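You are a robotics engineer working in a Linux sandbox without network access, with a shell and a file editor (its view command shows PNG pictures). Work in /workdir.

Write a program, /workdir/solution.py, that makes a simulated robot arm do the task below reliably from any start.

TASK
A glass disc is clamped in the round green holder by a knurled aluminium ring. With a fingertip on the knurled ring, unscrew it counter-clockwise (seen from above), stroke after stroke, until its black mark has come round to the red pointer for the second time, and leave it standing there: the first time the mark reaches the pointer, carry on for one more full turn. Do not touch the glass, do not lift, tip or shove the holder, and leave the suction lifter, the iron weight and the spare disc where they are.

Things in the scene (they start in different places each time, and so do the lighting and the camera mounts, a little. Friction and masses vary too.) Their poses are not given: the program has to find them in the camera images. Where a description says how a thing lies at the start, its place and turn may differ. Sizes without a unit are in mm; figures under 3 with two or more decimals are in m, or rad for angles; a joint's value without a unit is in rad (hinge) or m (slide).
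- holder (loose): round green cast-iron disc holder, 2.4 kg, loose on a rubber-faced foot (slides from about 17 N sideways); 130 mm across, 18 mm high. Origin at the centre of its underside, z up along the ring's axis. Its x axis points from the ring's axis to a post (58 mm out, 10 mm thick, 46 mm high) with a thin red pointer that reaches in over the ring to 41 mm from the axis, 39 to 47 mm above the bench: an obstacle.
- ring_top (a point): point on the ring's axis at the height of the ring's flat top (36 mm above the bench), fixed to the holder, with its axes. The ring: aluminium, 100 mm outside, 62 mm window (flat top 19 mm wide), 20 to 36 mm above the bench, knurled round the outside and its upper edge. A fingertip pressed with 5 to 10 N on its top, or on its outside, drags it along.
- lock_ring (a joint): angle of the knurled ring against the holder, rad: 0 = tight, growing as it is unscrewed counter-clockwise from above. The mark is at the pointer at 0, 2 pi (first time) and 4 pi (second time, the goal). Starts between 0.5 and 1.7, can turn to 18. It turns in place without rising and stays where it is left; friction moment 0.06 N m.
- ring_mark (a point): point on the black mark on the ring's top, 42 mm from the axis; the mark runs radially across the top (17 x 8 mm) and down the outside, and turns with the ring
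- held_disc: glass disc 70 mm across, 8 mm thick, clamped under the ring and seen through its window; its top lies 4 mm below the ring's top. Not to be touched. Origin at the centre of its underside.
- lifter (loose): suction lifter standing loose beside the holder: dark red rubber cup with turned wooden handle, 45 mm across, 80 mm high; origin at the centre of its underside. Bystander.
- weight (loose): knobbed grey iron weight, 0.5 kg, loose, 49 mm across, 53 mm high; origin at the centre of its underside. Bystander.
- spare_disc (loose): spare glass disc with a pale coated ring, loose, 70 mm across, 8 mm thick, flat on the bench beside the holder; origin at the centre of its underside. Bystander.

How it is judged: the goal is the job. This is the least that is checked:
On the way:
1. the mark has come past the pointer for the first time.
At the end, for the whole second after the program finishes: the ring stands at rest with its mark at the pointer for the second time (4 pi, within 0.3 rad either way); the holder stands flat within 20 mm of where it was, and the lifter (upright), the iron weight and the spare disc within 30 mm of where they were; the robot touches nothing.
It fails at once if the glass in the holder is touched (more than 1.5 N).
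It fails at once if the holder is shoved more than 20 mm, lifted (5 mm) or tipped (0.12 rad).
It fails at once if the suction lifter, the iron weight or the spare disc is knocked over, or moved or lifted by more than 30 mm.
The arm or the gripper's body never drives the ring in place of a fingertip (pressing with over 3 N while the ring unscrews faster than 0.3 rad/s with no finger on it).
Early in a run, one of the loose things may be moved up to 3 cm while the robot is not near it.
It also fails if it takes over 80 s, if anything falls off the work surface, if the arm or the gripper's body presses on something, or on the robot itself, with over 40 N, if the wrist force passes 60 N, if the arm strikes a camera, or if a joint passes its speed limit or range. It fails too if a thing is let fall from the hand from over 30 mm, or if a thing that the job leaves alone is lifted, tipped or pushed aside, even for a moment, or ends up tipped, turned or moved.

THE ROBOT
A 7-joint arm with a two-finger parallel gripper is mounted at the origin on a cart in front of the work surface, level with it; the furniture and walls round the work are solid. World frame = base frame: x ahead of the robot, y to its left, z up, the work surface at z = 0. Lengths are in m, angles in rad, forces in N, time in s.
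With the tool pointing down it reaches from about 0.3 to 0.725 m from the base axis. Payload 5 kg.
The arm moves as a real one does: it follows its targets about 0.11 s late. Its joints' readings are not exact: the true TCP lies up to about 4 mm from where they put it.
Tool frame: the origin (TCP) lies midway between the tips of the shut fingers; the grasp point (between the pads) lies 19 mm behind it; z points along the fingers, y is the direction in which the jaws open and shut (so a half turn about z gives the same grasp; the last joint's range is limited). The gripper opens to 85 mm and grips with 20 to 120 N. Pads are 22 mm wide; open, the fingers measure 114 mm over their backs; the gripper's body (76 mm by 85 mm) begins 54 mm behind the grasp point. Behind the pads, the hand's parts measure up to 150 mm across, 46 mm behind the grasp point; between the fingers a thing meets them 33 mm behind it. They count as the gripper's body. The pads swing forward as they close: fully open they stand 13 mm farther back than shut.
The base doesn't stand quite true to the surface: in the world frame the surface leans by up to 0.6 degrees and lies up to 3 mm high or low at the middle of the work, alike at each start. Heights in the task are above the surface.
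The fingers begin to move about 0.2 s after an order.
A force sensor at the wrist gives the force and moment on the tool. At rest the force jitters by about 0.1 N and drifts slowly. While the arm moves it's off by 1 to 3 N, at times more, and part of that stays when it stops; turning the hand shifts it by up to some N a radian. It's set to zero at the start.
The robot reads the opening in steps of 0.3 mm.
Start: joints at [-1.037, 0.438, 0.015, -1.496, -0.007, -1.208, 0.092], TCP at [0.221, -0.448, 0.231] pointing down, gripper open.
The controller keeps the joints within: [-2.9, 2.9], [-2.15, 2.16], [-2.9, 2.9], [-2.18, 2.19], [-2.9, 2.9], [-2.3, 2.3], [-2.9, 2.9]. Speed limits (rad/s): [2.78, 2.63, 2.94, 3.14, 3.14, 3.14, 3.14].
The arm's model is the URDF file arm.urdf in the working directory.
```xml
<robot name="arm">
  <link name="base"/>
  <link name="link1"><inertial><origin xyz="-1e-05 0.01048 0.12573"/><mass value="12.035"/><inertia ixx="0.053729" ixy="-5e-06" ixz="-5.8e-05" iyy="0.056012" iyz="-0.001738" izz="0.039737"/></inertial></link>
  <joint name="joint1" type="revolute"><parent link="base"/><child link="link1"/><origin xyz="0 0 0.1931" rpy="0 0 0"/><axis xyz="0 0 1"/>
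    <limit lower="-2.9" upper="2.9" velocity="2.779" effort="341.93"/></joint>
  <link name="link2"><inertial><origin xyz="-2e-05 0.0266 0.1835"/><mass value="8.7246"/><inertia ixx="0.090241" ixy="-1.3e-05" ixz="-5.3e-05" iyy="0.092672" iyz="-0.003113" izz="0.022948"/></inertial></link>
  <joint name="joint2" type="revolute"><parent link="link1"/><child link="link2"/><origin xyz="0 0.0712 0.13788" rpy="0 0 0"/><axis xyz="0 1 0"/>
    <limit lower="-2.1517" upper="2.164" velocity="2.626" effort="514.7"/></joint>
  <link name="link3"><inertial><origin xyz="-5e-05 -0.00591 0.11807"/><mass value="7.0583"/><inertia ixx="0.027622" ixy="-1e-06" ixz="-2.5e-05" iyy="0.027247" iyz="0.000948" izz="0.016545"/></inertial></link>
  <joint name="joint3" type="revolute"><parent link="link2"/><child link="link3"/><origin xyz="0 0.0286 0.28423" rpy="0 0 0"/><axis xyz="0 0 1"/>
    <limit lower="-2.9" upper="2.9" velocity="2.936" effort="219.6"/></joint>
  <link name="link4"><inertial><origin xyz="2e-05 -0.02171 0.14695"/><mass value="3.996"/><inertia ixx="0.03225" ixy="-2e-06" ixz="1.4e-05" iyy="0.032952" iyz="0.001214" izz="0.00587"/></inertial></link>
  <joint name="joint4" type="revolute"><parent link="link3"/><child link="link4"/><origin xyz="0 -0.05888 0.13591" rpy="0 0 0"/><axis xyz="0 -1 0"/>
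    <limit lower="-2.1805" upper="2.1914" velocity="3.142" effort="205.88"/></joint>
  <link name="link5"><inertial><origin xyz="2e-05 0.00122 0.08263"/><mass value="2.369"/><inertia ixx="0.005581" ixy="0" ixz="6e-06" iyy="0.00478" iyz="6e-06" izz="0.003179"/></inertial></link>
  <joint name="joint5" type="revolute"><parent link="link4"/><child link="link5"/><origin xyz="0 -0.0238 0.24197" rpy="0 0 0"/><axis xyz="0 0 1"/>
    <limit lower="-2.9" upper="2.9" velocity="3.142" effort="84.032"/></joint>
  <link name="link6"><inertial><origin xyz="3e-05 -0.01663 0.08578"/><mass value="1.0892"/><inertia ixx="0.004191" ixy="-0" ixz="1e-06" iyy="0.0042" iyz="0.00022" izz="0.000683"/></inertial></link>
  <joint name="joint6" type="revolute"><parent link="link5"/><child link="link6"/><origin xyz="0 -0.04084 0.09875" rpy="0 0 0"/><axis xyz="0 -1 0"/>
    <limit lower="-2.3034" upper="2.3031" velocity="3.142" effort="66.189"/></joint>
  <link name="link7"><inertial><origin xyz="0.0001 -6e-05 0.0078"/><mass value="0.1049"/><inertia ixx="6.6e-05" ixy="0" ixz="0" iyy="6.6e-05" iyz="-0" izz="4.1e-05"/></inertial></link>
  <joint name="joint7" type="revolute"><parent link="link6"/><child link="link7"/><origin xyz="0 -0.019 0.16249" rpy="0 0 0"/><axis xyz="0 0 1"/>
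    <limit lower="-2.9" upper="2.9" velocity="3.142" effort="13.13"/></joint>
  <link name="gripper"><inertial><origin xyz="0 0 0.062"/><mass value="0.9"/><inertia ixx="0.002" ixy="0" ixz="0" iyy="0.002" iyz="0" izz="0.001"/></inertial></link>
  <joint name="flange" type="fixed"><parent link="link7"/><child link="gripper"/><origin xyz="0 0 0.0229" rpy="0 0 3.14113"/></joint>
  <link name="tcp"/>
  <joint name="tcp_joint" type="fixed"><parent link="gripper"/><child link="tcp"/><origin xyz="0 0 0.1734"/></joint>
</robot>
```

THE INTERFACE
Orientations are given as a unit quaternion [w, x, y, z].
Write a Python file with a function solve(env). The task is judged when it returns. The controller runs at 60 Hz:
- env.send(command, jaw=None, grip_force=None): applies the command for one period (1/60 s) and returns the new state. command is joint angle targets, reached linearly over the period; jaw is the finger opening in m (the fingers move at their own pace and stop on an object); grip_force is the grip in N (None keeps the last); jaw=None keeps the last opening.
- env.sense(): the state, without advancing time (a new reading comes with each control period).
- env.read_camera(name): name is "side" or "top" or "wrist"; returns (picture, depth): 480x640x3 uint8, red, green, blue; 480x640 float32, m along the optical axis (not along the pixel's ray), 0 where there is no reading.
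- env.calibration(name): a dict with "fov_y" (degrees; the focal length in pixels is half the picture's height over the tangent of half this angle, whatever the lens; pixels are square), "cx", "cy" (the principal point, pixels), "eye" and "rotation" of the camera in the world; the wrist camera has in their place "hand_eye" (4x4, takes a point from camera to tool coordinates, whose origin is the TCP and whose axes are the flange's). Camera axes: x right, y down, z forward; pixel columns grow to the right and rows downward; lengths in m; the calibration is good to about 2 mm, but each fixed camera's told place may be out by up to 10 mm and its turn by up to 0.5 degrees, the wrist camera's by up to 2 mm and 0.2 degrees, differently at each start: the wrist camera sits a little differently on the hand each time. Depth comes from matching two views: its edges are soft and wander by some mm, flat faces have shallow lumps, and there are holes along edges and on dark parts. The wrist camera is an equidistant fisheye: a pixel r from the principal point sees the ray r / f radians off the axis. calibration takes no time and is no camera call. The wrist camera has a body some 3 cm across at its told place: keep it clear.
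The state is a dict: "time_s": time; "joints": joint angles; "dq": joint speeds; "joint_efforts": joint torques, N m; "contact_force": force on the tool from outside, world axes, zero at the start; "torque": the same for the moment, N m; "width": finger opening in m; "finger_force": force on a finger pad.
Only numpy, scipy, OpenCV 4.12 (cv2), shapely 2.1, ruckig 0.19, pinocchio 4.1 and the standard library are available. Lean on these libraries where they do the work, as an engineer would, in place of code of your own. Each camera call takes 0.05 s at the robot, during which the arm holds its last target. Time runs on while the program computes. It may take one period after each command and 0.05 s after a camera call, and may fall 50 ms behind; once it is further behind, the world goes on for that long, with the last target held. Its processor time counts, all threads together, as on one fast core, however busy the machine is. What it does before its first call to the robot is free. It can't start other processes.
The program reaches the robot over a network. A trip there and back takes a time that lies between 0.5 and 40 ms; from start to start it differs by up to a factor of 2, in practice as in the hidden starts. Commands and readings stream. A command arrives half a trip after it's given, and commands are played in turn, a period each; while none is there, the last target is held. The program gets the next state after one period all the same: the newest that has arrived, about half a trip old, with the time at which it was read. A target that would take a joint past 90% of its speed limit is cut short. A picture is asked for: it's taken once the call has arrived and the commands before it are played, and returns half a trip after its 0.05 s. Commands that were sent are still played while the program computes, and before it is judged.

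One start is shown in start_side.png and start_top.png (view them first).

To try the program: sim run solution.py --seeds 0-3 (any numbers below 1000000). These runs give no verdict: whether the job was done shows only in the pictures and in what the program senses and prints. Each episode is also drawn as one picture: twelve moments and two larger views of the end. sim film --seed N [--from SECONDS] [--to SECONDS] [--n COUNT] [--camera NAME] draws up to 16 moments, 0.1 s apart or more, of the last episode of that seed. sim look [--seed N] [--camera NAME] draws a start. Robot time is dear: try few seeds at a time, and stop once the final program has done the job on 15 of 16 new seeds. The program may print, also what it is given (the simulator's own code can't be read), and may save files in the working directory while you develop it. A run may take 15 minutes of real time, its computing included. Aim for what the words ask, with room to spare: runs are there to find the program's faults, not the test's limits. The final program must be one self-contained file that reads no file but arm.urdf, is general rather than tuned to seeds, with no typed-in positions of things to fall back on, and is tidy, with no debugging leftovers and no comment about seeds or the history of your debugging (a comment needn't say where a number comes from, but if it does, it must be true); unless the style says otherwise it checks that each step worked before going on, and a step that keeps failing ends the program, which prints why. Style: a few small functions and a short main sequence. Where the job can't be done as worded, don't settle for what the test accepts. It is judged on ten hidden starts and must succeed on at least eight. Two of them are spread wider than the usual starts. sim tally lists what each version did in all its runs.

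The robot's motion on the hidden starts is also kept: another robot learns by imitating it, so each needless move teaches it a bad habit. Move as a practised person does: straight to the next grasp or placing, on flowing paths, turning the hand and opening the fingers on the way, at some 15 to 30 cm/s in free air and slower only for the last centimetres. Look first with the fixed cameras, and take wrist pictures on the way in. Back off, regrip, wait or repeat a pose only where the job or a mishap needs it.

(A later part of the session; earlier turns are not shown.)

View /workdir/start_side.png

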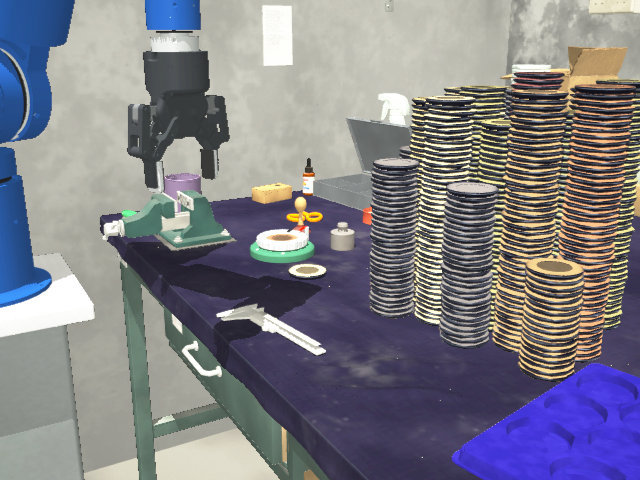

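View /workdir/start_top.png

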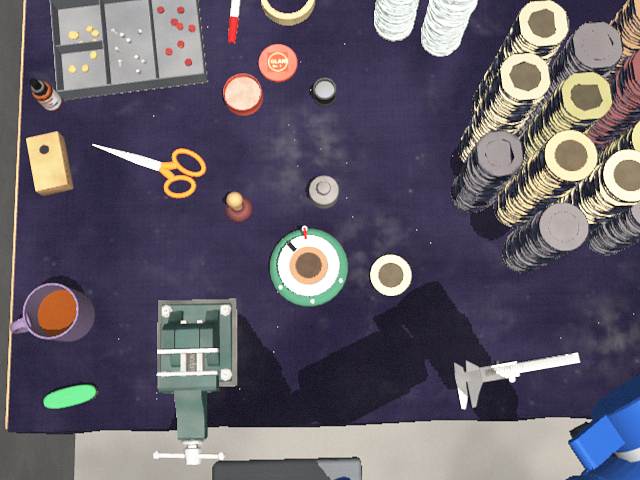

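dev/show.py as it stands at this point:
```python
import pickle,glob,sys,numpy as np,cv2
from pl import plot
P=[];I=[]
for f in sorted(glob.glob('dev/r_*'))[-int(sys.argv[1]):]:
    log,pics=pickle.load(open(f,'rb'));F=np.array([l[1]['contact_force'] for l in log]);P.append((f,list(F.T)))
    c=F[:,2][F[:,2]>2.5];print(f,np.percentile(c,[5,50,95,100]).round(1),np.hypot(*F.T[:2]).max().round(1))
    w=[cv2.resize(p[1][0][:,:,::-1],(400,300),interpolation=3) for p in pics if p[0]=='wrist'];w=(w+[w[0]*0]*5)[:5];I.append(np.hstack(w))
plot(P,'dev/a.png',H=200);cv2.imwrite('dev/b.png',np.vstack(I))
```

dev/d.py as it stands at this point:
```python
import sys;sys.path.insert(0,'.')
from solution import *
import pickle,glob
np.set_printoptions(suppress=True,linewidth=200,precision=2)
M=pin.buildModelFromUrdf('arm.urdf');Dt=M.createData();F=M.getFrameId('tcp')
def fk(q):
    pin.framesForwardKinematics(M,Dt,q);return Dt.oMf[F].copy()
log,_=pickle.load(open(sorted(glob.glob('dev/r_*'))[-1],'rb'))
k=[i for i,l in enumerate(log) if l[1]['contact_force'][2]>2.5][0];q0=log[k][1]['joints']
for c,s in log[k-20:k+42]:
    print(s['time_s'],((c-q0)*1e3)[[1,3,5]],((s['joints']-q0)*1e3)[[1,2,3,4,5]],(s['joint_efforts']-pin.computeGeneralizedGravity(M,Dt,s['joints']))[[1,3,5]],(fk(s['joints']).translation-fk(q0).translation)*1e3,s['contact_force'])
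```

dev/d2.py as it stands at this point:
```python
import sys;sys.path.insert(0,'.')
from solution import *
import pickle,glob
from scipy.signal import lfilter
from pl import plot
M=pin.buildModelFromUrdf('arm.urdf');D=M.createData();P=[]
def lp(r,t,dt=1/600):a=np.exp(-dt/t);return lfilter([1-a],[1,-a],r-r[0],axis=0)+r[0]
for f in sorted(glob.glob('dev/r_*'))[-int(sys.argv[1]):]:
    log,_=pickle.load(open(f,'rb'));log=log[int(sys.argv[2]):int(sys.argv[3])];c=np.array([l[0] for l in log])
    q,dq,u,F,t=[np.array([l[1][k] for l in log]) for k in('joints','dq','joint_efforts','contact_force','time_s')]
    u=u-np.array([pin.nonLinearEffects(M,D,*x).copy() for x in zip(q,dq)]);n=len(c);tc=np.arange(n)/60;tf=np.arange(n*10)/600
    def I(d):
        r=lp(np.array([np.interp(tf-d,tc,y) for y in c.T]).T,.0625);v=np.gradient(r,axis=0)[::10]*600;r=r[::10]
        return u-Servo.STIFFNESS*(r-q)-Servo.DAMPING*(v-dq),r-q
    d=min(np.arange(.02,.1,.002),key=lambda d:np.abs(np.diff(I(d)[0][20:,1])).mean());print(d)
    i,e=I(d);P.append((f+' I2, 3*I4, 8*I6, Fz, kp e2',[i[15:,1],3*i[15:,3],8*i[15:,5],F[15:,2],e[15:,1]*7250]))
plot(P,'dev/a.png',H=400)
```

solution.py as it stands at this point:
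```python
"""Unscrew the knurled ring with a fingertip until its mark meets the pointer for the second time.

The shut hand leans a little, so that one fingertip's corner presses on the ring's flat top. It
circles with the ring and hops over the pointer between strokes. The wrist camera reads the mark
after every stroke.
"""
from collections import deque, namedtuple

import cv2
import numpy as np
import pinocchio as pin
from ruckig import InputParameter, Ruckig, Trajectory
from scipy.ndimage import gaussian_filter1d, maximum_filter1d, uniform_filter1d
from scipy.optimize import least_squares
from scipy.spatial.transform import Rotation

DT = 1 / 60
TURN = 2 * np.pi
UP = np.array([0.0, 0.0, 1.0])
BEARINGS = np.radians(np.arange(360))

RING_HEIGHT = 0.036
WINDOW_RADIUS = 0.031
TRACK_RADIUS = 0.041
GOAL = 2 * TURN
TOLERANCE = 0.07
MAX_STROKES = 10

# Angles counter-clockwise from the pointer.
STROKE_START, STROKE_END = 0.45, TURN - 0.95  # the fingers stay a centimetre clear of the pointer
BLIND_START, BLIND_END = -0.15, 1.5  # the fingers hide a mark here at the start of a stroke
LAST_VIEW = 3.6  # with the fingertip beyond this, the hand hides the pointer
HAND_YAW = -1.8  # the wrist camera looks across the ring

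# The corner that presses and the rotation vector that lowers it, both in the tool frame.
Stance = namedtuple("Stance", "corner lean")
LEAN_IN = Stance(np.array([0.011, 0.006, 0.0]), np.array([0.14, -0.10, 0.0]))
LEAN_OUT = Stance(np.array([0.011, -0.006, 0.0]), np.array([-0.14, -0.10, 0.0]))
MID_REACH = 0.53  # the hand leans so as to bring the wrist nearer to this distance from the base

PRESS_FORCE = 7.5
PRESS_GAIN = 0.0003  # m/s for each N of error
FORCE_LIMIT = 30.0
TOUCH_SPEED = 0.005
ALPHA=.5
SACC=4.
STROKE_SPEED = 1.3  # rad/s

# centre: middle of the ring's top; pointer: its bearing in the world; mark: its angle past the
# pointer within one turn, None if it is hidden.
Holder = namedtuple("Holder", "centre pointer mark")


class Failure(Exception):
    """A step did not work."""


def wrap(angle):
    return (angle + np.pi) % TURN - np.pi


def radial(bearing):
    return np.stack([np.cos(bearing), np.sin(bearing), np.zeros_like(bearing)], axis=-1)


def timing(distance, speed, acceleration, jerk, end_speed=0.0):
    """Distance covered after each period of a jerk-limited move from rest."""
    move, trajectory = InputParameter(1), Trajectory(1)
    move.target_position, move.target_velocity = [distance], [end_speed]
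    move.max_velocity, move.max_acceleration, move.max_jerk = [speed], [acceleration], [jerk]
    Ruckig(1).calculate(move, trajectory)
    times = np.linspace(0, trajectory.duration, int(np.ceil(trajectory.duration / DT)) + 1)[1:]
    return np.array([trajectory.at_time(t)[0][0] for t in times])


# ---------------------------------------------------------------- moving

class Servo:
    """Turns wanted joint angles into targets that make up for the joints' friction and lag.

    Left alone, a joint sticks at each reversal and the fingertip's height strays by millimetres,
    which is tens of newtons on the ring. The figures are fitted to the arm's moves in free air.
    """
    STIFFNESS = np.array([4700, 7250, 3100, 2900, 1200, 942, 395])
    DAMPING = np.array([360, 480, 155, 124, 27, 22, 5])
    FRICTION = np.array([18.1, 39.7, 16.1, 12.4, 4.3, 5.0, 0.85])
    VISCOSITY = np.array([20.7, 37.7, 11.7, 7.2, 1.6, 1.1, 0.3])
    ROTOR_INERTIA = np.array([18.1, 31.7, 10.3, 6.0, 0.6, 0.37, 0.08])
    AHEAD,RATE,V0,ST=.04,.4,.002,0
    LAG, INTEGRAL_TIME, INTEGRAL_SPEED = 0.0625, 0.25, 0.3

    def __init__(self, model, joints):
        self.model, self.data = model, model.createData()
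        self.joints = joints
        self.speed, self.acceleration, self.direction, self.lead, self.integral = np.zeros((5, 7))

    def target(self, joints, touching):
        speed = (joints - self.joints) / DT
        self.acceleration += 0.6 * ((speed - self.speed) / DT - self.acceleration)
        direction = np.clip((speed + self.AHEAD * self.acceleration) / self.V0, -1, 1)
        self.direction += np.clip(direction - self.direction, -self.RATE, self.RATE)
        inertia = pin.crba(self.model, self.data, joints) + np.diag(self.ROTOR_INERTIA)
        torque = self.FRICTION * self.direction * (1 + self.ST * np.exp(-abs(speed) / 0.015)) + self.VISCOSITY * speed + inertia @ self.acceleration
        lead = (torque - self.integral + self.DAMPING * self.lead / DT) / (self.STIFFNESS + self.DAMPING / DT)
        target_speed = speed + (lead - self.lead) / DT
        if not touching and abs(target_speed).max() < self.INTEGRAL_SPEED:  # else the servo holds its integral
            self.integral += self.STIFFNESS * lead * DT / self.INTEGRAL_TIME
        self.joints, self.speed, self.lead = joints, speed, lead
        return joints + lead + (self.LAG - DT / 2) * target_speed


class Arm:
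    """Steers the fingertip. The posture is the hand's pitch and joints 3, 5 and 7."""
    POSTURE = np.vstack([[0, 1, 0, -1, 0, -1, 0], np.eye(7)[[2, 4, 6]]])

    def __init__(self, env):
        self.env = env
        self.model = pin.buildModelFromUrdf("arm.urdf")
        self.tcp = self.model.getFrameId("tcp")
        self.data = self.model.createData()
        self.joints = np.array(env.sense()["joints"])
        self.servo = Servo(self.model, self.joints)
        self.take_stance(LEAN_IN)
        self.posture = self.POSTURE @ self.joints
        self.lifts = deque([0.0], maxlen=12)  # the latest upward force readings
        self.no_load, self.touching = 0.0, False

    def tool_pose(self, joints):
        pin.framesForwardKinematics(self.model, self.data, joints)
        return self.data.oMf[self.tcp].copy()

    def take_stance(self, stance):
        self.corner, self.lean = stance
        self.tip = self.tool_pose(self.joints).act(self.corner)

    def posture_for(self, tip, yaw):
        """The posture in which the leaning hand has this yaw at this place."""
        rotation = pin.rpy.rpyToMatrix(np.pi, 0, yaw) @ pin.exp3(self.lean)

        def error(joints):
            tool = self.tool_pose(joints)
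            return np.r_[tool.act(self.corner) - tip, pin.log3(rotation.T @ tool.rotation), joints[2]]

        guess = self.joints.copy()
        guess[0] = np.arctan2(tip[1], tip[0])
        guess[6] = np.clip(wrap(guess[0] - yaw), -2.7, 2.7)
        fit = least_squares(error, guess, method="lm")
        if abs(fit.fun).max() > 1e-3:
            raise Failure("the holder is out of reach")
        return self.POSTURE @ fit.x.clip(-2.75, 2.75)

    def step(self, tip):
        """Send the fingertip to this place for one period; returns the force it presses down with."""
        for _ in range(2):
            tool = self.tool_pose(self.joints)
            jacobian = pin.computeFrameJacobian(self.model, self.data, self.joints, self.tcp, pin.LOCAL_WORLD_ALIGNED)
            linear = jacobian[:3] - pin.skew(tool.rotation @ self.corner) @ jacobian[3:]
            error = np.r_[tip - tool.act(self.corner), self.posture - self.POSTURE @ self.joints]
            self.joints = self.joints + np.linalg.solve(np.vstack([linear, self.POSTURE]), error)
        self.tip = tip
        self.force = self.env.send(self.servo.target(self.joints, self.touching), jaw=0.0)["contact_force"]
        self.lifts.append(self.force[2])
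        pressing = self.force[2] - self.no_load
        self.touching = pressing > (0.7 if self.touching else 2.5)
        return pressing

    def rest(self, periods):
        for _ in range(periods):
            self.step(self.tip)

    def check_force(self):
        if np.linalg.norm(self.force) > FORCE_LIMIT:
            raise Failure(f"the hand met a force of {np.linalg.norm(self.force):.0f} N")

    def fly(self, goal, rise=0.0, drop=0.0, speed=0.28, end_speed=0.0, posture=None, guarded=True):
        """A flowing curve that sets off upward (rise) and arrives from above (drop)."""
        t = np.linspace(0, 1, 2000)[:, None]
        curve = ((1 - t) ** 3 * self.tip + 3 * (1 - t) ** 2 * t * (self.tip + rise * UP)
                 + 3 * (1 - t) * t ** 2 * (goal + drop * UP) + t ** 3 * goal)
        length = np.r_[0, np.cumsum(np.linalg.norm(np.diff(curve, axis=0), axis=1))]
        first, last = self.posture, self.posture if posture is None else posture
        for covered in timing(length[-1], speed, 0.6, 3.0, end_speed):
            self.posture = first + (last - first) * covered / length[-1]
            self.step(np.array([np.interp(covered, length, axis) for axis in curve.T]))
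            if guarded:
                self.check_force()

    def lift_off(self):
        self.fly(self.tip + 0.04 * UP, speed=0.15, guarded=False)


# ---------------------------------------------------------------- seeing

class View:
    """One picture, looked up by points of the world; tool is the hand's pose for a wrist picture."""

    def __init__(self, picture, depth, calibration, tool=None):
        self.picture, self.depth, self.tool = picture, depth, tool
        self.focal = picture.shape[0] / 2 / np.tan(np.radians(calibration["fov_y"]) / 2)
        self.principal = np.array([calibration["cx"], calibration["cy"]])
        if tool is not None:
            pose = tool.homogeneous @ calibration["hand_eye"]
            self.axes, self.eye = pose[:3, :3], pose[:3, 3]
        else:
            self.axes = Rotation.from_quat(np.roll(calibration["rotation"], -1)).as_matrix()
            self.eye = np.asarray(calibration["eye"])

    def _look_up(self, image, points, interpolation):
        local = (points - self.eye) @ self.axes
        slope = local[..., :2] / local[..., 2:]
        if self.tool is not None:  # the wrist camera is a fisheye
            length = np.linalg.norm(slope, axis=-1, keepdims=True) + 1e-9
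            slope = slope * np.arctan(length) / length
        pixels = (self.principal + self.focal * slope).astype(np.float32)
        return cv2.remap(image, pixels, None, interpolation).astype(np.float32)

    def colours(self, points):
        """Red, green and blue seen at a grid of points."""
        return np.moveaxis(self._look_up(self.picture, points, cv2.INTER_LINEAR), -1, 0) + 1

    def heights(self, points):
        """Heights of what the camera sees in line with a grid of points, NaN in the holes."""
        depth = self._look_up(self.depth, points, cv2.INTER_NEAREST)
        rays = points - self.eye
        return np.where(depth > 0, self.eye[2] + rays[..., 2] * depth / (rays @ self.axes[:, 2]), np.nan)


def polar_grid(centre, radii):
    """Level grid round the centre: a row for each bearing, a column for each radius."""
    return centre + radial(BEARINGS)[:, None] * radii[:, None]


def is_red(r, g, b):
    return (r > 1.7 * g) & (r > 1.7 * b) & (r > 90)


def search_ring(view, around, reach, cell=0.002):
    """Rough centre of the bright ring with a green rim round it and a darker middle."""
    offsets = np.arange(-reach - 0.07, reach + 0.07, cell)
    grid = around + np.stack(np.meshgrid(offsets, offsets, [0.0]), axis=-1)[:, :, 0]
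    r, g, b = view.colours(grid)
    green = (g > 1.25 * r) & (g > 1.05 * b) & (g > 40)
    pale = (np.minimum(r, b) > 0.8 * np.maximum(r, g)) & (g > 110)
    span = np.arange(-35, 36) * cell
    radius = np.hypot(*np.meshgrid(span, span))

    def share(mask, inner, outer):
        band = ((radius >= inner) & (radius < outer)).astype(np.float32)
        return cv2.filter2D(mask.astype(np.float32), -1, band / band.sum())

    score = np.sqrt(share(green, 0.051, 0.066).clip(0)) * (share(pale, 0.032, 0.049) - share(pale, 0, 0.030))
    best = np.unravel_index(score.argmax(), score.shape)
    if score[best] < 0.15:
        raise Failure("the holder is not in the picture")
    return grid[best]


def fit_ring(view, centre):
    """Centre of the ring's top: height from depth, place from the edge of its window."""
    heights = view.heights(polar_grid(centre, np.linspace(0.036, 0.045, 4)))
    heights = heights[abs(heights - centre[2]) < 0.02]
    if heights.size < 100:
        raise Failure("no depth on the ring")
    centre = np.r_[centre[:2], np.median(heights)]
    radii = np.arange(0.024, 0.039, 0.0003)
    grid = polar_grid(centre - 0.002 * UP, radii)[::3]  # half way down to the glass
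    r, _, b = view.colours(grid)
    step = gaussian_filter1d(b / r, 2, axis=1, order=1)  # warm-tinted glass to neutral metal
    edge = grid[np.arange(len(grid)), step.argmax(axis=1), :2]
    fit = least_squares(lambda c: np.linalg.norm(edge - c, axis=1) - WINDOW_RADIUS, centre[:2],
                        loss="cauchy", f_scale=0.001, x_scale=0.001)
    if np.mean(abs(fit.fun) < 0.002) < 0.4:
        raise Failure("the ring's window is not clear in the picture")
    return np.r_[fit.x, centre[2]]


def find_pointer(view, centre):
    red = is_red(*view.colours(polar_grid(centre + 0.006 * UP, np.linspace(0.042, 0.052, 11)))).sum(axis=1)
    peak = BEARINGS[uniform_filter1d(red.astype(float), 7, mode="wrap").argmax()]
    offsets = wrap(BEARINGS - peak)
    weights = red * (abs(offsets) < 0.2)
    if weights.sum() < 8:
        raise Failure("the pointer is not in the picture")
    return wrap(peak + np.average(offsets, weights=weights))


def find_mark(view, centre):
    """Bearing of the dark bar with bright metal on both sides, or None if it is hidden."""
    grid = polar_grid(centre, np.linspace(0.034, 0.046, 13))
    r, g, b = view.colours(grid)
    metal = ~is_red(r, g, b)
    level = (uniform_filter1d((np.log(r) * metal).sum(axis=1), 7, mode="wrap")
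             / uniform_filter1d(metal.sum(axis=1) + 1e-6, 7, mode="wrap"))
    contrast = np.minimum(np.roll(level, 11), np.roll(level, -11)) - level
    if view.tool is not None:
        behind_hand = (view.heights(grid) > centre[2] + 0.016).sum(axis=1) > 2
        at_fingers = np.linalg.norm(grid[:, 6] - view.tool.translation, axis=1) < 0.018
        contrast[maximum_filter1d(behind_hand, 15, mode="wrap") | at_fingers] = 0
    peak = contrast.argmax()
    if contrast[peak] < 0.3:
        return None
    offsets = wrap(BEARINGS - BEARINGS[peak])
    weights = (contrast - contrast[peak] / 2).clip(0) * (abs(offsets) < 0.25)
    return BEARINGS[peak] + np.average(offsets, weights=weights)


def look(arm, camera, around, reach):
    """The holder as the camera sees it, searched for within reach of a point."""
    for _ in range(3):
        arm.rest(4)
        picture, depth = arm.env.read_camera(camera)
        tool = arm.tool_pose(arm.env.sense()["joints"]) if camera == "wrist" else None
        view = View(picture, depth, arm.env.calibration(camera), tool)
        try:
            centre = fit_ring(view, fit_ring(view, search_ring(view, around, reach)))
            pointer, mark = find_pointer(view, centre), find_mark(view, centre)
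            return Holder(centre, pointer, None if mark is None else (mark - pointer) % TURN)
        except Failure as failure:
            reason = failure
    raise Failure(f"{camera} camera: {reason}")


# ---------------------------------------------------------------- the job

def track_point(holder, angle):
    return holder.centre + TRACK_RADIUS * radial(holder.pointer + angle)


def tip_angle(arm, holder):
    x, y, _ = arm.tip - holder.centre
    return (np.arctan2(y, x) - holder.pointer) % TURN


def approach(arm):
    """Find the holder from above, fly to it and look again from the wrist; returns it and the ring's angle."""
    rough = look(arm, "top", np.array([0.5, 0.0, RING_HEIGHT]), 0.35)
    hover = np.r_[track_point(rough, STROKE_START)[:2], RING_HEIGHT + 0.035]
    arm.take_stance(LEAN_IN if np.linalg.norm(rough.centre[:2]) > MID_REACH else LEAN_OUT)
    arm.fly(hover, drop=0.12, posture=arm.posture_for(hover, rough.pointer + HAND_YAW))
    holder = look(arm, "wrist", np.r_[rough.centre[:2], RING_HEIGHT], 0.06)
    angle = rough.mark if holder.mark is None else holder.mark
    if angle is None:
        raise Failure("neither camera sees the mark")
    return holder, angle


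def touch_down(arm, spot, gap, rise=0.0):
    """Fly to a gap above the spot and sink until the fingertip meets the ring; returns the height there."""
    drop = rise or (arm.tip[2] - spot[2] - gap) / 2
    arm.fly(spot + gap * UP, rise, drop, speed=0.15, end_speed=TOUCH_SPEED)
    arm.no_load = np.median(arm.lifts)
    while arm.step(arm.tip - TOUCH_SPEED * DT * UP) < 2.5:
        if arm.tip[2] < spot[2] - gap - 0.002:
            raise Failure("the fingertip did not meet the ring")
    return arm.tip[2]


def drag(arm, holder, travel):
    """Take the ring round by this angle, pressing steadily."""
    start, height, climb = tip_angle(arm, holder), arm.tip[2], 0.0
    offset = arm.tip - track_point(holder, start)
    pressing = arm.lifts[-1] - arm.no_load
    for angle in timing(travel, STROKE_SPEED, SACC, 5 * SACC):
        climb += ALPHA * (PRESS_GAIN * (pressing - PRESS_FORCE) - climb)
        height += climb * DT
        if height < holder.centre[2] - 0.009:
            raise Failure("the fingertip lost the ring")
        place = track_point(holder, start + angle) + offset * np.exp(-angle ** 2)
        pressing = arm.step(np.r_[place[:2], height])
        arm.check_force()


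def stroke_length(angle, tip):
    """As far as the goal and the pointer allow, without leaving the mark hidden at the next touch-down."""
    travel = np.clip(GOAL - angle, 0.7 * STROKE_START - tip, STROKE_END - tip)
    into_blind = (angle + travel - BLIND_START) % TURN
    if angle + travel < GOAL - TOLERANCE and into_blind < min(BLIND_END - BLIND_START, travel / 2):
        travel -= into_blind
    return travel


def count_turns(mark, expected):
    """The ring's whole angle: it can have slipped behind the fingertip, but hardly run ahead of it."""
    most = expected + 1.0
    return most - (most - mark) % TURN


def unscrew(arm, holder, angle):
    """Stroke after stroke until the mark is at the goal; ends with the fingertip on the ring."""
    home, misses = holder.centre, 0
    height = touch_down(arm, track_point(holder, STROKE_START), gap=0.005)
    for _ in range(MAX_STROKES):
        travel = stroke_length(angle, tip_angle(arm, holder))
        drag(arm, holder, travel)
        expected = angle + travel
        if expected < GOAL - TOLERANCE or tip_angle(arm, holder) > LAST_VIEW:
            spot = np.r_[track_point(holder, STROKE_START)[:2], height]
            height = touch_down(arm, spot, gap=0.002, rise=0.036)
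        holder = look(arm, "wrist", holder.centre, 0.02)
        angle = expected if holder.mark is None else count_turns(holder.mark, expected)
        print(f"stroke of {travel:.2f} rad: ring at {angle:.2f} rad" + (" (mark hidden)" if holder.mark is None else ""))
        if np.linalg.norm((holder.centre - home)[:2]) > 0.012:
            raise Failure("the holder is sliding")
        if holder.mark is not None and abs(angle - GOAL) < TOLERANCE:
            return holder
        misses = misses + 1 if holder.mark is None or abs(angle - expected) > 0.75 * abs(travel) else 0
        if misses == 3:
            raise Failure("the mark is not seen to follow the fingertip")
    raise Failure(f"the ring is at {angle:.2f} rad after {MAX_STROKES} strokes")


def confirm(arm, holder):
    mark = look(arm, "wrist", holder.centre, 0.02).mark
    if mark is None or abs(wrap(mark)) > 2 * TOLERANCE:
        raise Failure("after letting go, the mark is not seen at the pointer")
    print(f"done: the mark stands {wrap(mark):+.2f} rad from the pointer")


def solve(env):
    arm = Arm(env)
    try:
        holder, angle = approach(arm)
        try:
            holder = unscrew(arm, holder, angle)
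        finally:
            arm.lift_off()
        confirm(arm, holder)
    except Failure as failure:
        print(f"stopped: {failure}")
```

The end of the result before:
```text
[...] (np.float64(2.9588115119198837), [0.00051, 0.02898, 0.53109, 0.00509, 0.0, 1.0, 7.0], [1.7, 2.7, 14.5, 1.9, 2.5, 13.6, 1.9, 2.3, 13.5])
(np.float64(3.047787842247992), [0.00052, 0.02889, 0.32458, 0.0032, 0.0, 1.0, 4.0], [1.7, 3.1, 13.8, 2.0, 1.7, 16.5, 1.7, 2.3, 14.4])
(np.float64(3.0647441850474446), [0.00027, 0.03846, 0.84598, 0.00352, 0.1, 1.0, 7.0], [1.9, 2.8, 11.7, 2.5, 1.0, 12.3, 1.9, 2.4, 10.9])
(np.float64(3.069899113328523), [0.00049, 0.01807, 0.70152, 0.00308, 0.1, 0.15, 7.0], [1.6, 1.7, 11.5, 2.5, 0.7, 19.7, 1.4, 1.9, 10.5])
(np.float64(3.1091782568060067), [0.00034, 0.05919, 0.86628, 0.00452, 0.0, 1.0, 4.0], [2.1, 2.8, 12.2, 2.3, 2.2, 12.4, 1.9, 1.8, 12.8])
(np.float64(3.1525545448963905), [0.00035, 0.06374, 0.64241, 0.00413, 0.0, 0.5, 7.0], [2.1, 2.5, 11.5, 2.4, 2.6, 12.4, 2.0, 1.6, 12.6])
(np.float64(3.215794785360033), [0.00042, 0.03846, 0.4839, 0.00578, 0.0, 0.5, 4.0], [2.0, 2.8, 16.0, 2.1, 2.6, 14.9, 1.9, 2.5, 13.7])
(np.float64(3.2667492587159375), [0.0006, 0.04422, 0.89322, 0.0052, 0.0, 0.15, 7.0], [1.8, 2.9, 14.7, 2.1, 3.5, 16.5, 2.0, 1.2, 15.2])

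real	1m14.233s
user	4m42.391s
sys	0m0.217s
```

```bash
cd /workdir; python3 - <<'E'
s=open('solution.py').read()
s=s.replace("\nALPHA=.5\nSACC=4.","").replace("SACC, 5 * SACC","4.0, 20.0").replace("PRESS_GAIN = 0.0003","PRESS_GAIN = 0.00045")
s=s.replace("""        climb += ALPHA * (PRESS_GAIN * (pressing - PRESS_FORCE) - climb)
        height += climb * DT
""","""        height += PRESS_GAIN * (pressing - PRESS_FORCE) * DT
""").replace("start, height, climb = tip_angle(arm, holder), arm.tip[2], 0.0","start, height = tip_angle(arm, holder), arm.tip[2]")
s=s.replace("    AHEAD,RATE,V0,ST=.04,.4,.002,0\n","").replace("self.AHEAD","0.045").replace("self.V0","0.004").replace("self.RATE","0.6").replace(" * (1 + self.ST * np.exp(-abs(speed) / 0.015))","")
open('solution.py','w').write(s)
E
cat solution.py dev/wrap.py > dev/logged.py; sim run dev/logged.py --seeds 0-2; python3 dev/show.py 3
```

View /workdir/dev/a.png

View /workdir/dev/b.png

```text
seed 0: ran (22.3 s, 0.05 s of it while the program computed)
  peaks (forces smoothed over 0.04 s; joint_speed as a share of its limit): {'wrist_N': 25.41, 'joint_speed': 0.28}
  printed:
    stroke of 4.62 rad: ring at 5.52 rad
    stroke of 4.90 rad: ring at 9.88 rad
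    stroke of 2.69 rad: ring at 12.02 rad
    stopped: the hand met a force of 30 N
    dev/r_1799214506904.pkl
seed 1: stopped at 10.47 s: the force at the wrist passed 60 N (10.47 s, 0.06 s of it while the program computed)
  peaks (forces smoothed over 0.04 s; joint_speed as a share of its limit): {'wrist_N': 65.15, 'joint_speed': 0.23}
  printed:
    dev/r_1799214495348.pkl
seed 2: ran (21.95 s, 0.05 s of it while the program computed)
  peaks (forces smoothed over 0.04 s; joint_speed as a share of its limit): {'wrist_N': 27.32, 'joint_speed': 0.28}
  printed:
    stroke of 4.49 rad: ring at 5.48 rad
    stroke of 4.89 rad: ring at 9.73 rad
    stroke of 2.84 rad: ring at 11.89 rad
    stopped: the hand met a force of 32 N
    dev/r_1799214506755.pkl
seed 0 drawn, picture: /workdir/pics/film_19_0.png
seed 1 drawn, picture: /workdir/pics/film_19_1.png
seed 2 drawn, picture: /workdir/pics/film_19_2.png
3 run
dev/r_1799214495348.pkl [  4.6   7.3  10.2 107.7] 13.8
dev/r_1799214506755.pkl [ 5.   7.9 10.3 30.7] 9.2
dev/r_1799214506904.pkl [ 4.7  7.6 10.1 29.4] 6.8
```

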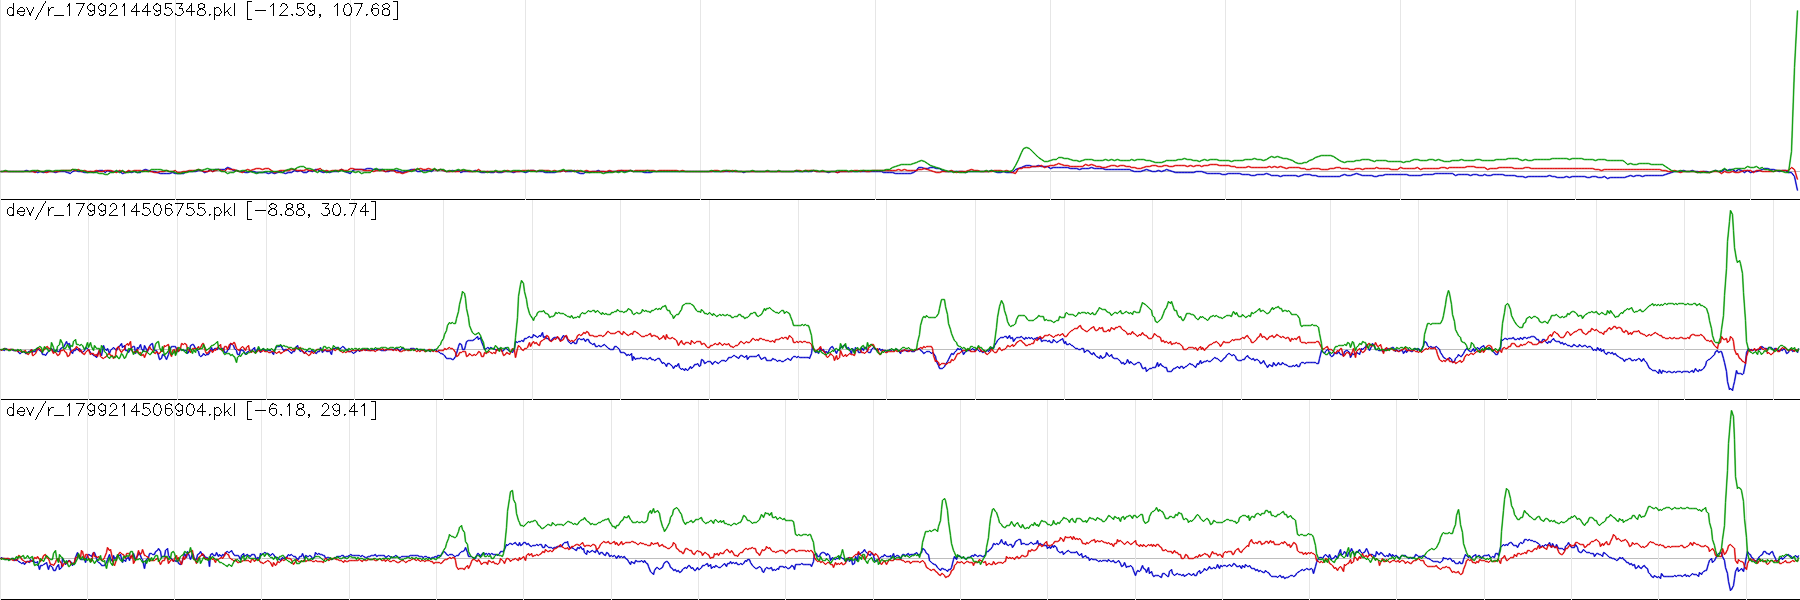

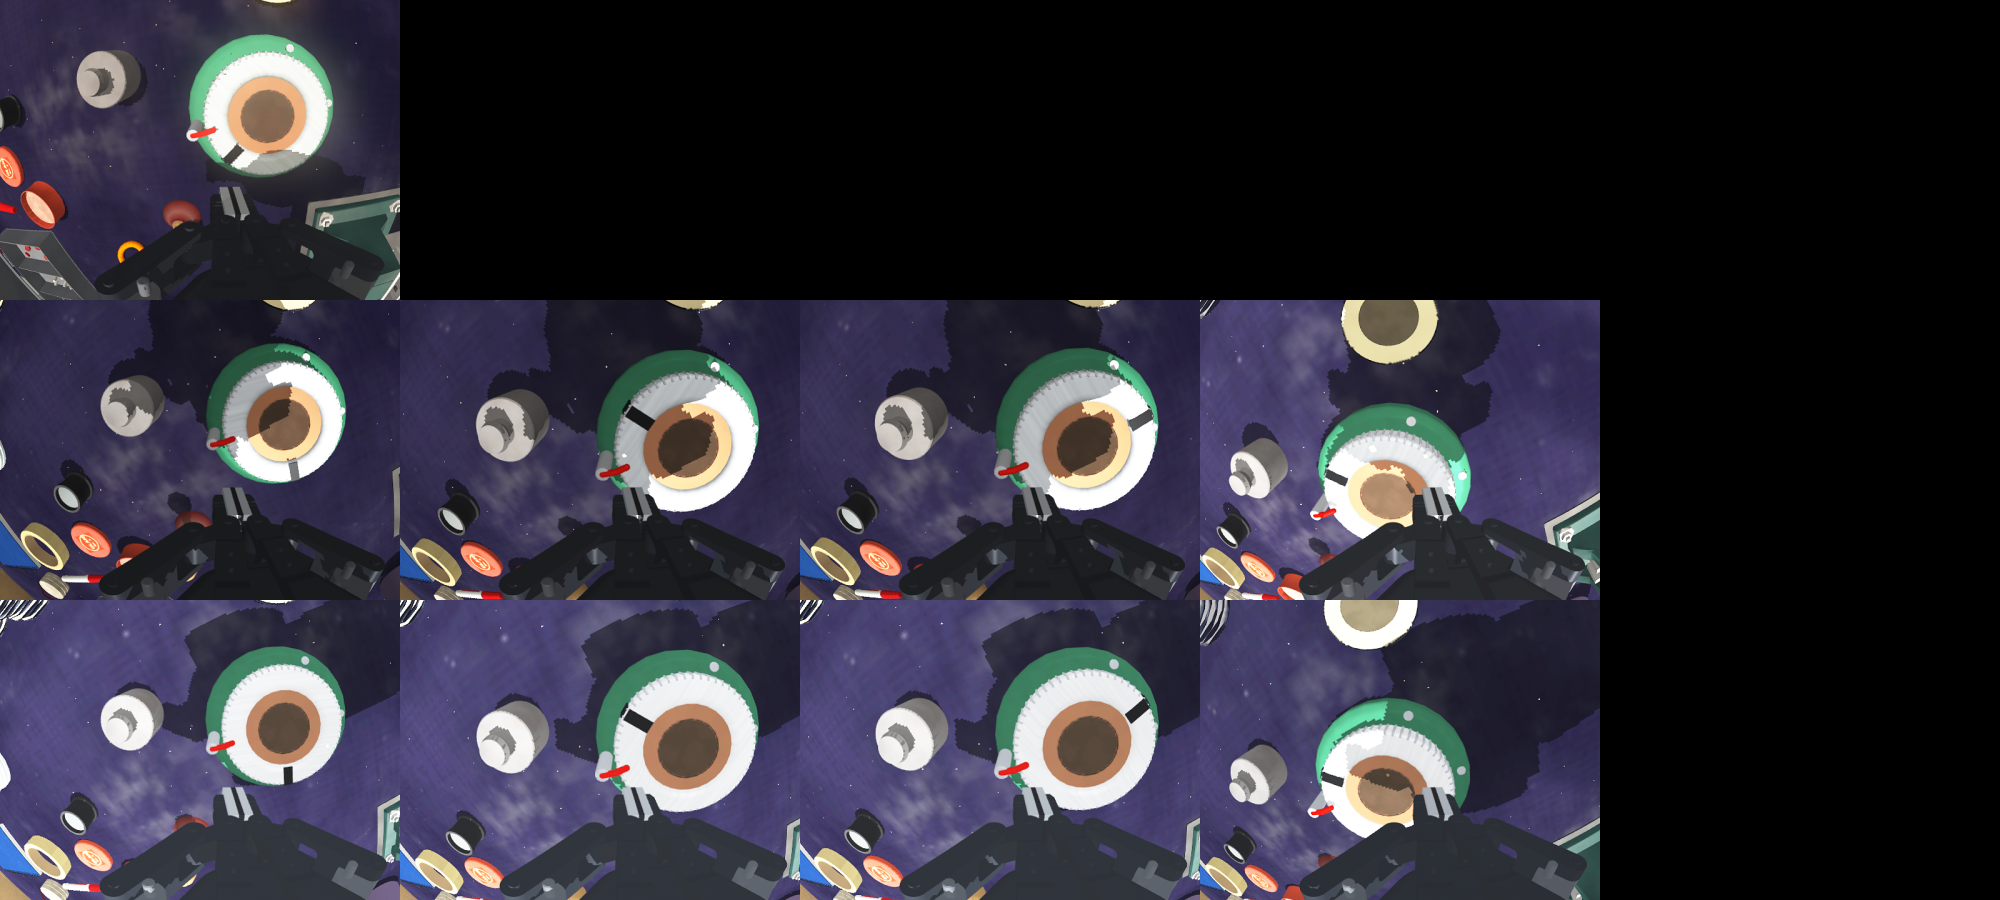

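```bash
cd /workdir; sed -i 's/F\[15:,2\],e\[15:,1\]\*7250/F[15:,2].clip(-5,20)*4,e[15:,1]*7250/' dev/d2.py; python3 dev/d2.py 3 280 720; cp dev/a.png dev/c.png;  python3 dev/d2.py 2 940 1300; cat > dev/d.py <<'E'
import sys;sys.path.insert(0,'.')
from solution import *
import pickle,glob
np.set_printoptions(suppress=True,linewidth=200,precision=1)
M=pin.buildModelFromUrdf('arm.urdf');Dt=M.createData();F=M.getFrameId('tcp')
def fk(q):
    pin.framesForwardKinematics(M,Dt,q);return Dt.oMf[F].copy()
log,_=pickle.load(open(sorted(glob.glob('dev/r_*'))[-3],'rb'))
k=[i for i,l in enumerate(log) if l[1]['contact_force'][2]>2.5][0];q0=log[k][1]['joints']
for c,s in log[-50::2]:
    print(s['time_s'],(fk(c).translation-fk(q0).translation)*1e3,(fk(s['joints']).translation-fk(q0).translation)*1e3,s['contact_force'])
E
python3 dev/d.py
```

View /workdir/dev/c.png

View /workdir/dev/a.png

```text
0.03999999999999998
0.04199999999999998
0.04199999999999998
0.04199999999999998
0.04199999999999998
9.65 [ 132.    82.2 -137.9] [ 130.    84.3 -140.9] [-3.   0.9  4.7]
9.6833 [ 132.5   81.6 -136.6] [ 130.    84.3 -140.9] [-3.2  1.   4.7]
9.7167 [ 132.9   81.4 -134.8] [ 130.    84.3 -140.8] [-2.3  0.3  3.2]
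9.75 [ 133.4   82.4 -132.4] [ 129.9   84.4 -140.5] [-0.9 -0.2  0.8]
9.7833 [ 134.    84.9 -129.3] [ 130.1   84.4 -139.9] [-0.5 -0.5 -0. ]
9.8167 [ 134.4   86.2 -125.7] [ 130.4   84.4 -138.7] [ 0.1 -0.4 -0.2]
9.85 [ 134.5   88.3 -122.2] [ 130.8   84.6 -136.7] [-0.3 -0.3 -0.3]
9.8833 [ 134.3   91.3 -119.4] [ 131.1   84.7 -134. ] [-0.2 -0.2 -0.5]
9.9167 [ 133.9   95.2 -117.1] [ 131.5   85.  -130.5] [-0.7 -0.5 -0.7]
9.95 [ 133.4   99.7 -115.5] [ 132.    85.9 -126.6] [-0.4 -0.8 -0.7]
9.9833 [ 133.   104.5 -114.7] [ 132.4   87.6 -122.6] [-0.  -0.4 -0.3]
10.0167 [ 132.8  109.1 -114.4] [ 132.9   90.5 -118.8] [-0.3 -0.4 -0. ]
10.05 [ 132.8  113.4 -114.6] [ 133.3   94.3 -115.7] [ 1.1 -0.4  1.7]
10.0833 [ 134.3  117.5 -116.6] [ 133.7   99.1 -113.4] [ 1.  -0.6  0.7]
10.1167 [ 132.6  121.8 -122.8] [ 134.2  104.3 -112. ] [-0.3 -0.8  1.9]
10.15 [ 130.   126.1 -127.1] [ 134.9  109.7 -111.8] [ 0.2 -0.5  1.6]
10.1833 [ 129.9  129.6 -130.3] [ 135.3  115.2 -112.3] [0.6 0.5 3.2]
10.2167 [ 130.2  131.9 -133.8] [ 135.3  120.5 -113.9] [-0.3 -0.7  2.3]
10.25 [ 130.6  133.  -137.2] [ 135.9  125.4 -116.5] [0.4 0.5 2. ]
10.2833 [ 131.3  133.5 -139.9] [ 136.3  129.5 -120.3] [ 1.6 -0.4  1.4]
10.3167 [ 132.2  133.8 -141.9] [ 135.9  132.7 -125. ] [ 1.3 -0.4  0.6]
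10.35 [ 133.   134.1 -143.1] [ 135.   135.  -130.2] [0.5 0.2 0.4]
10.3833 [ 133.5  133.4 -143.9] [ 133.9  136.1 -135.2] [ 0.3  0.3 -0.3]
10.4167 [ 133.9  131.9 -144. ] [ 132.9  136.6 -139.6] [-0.7  0.5 -1.1]
10.45 [ 134.3  132.7 -143.7] [ 132.9  136.2 -142.4] [-3.6  0.8 69.1]
```

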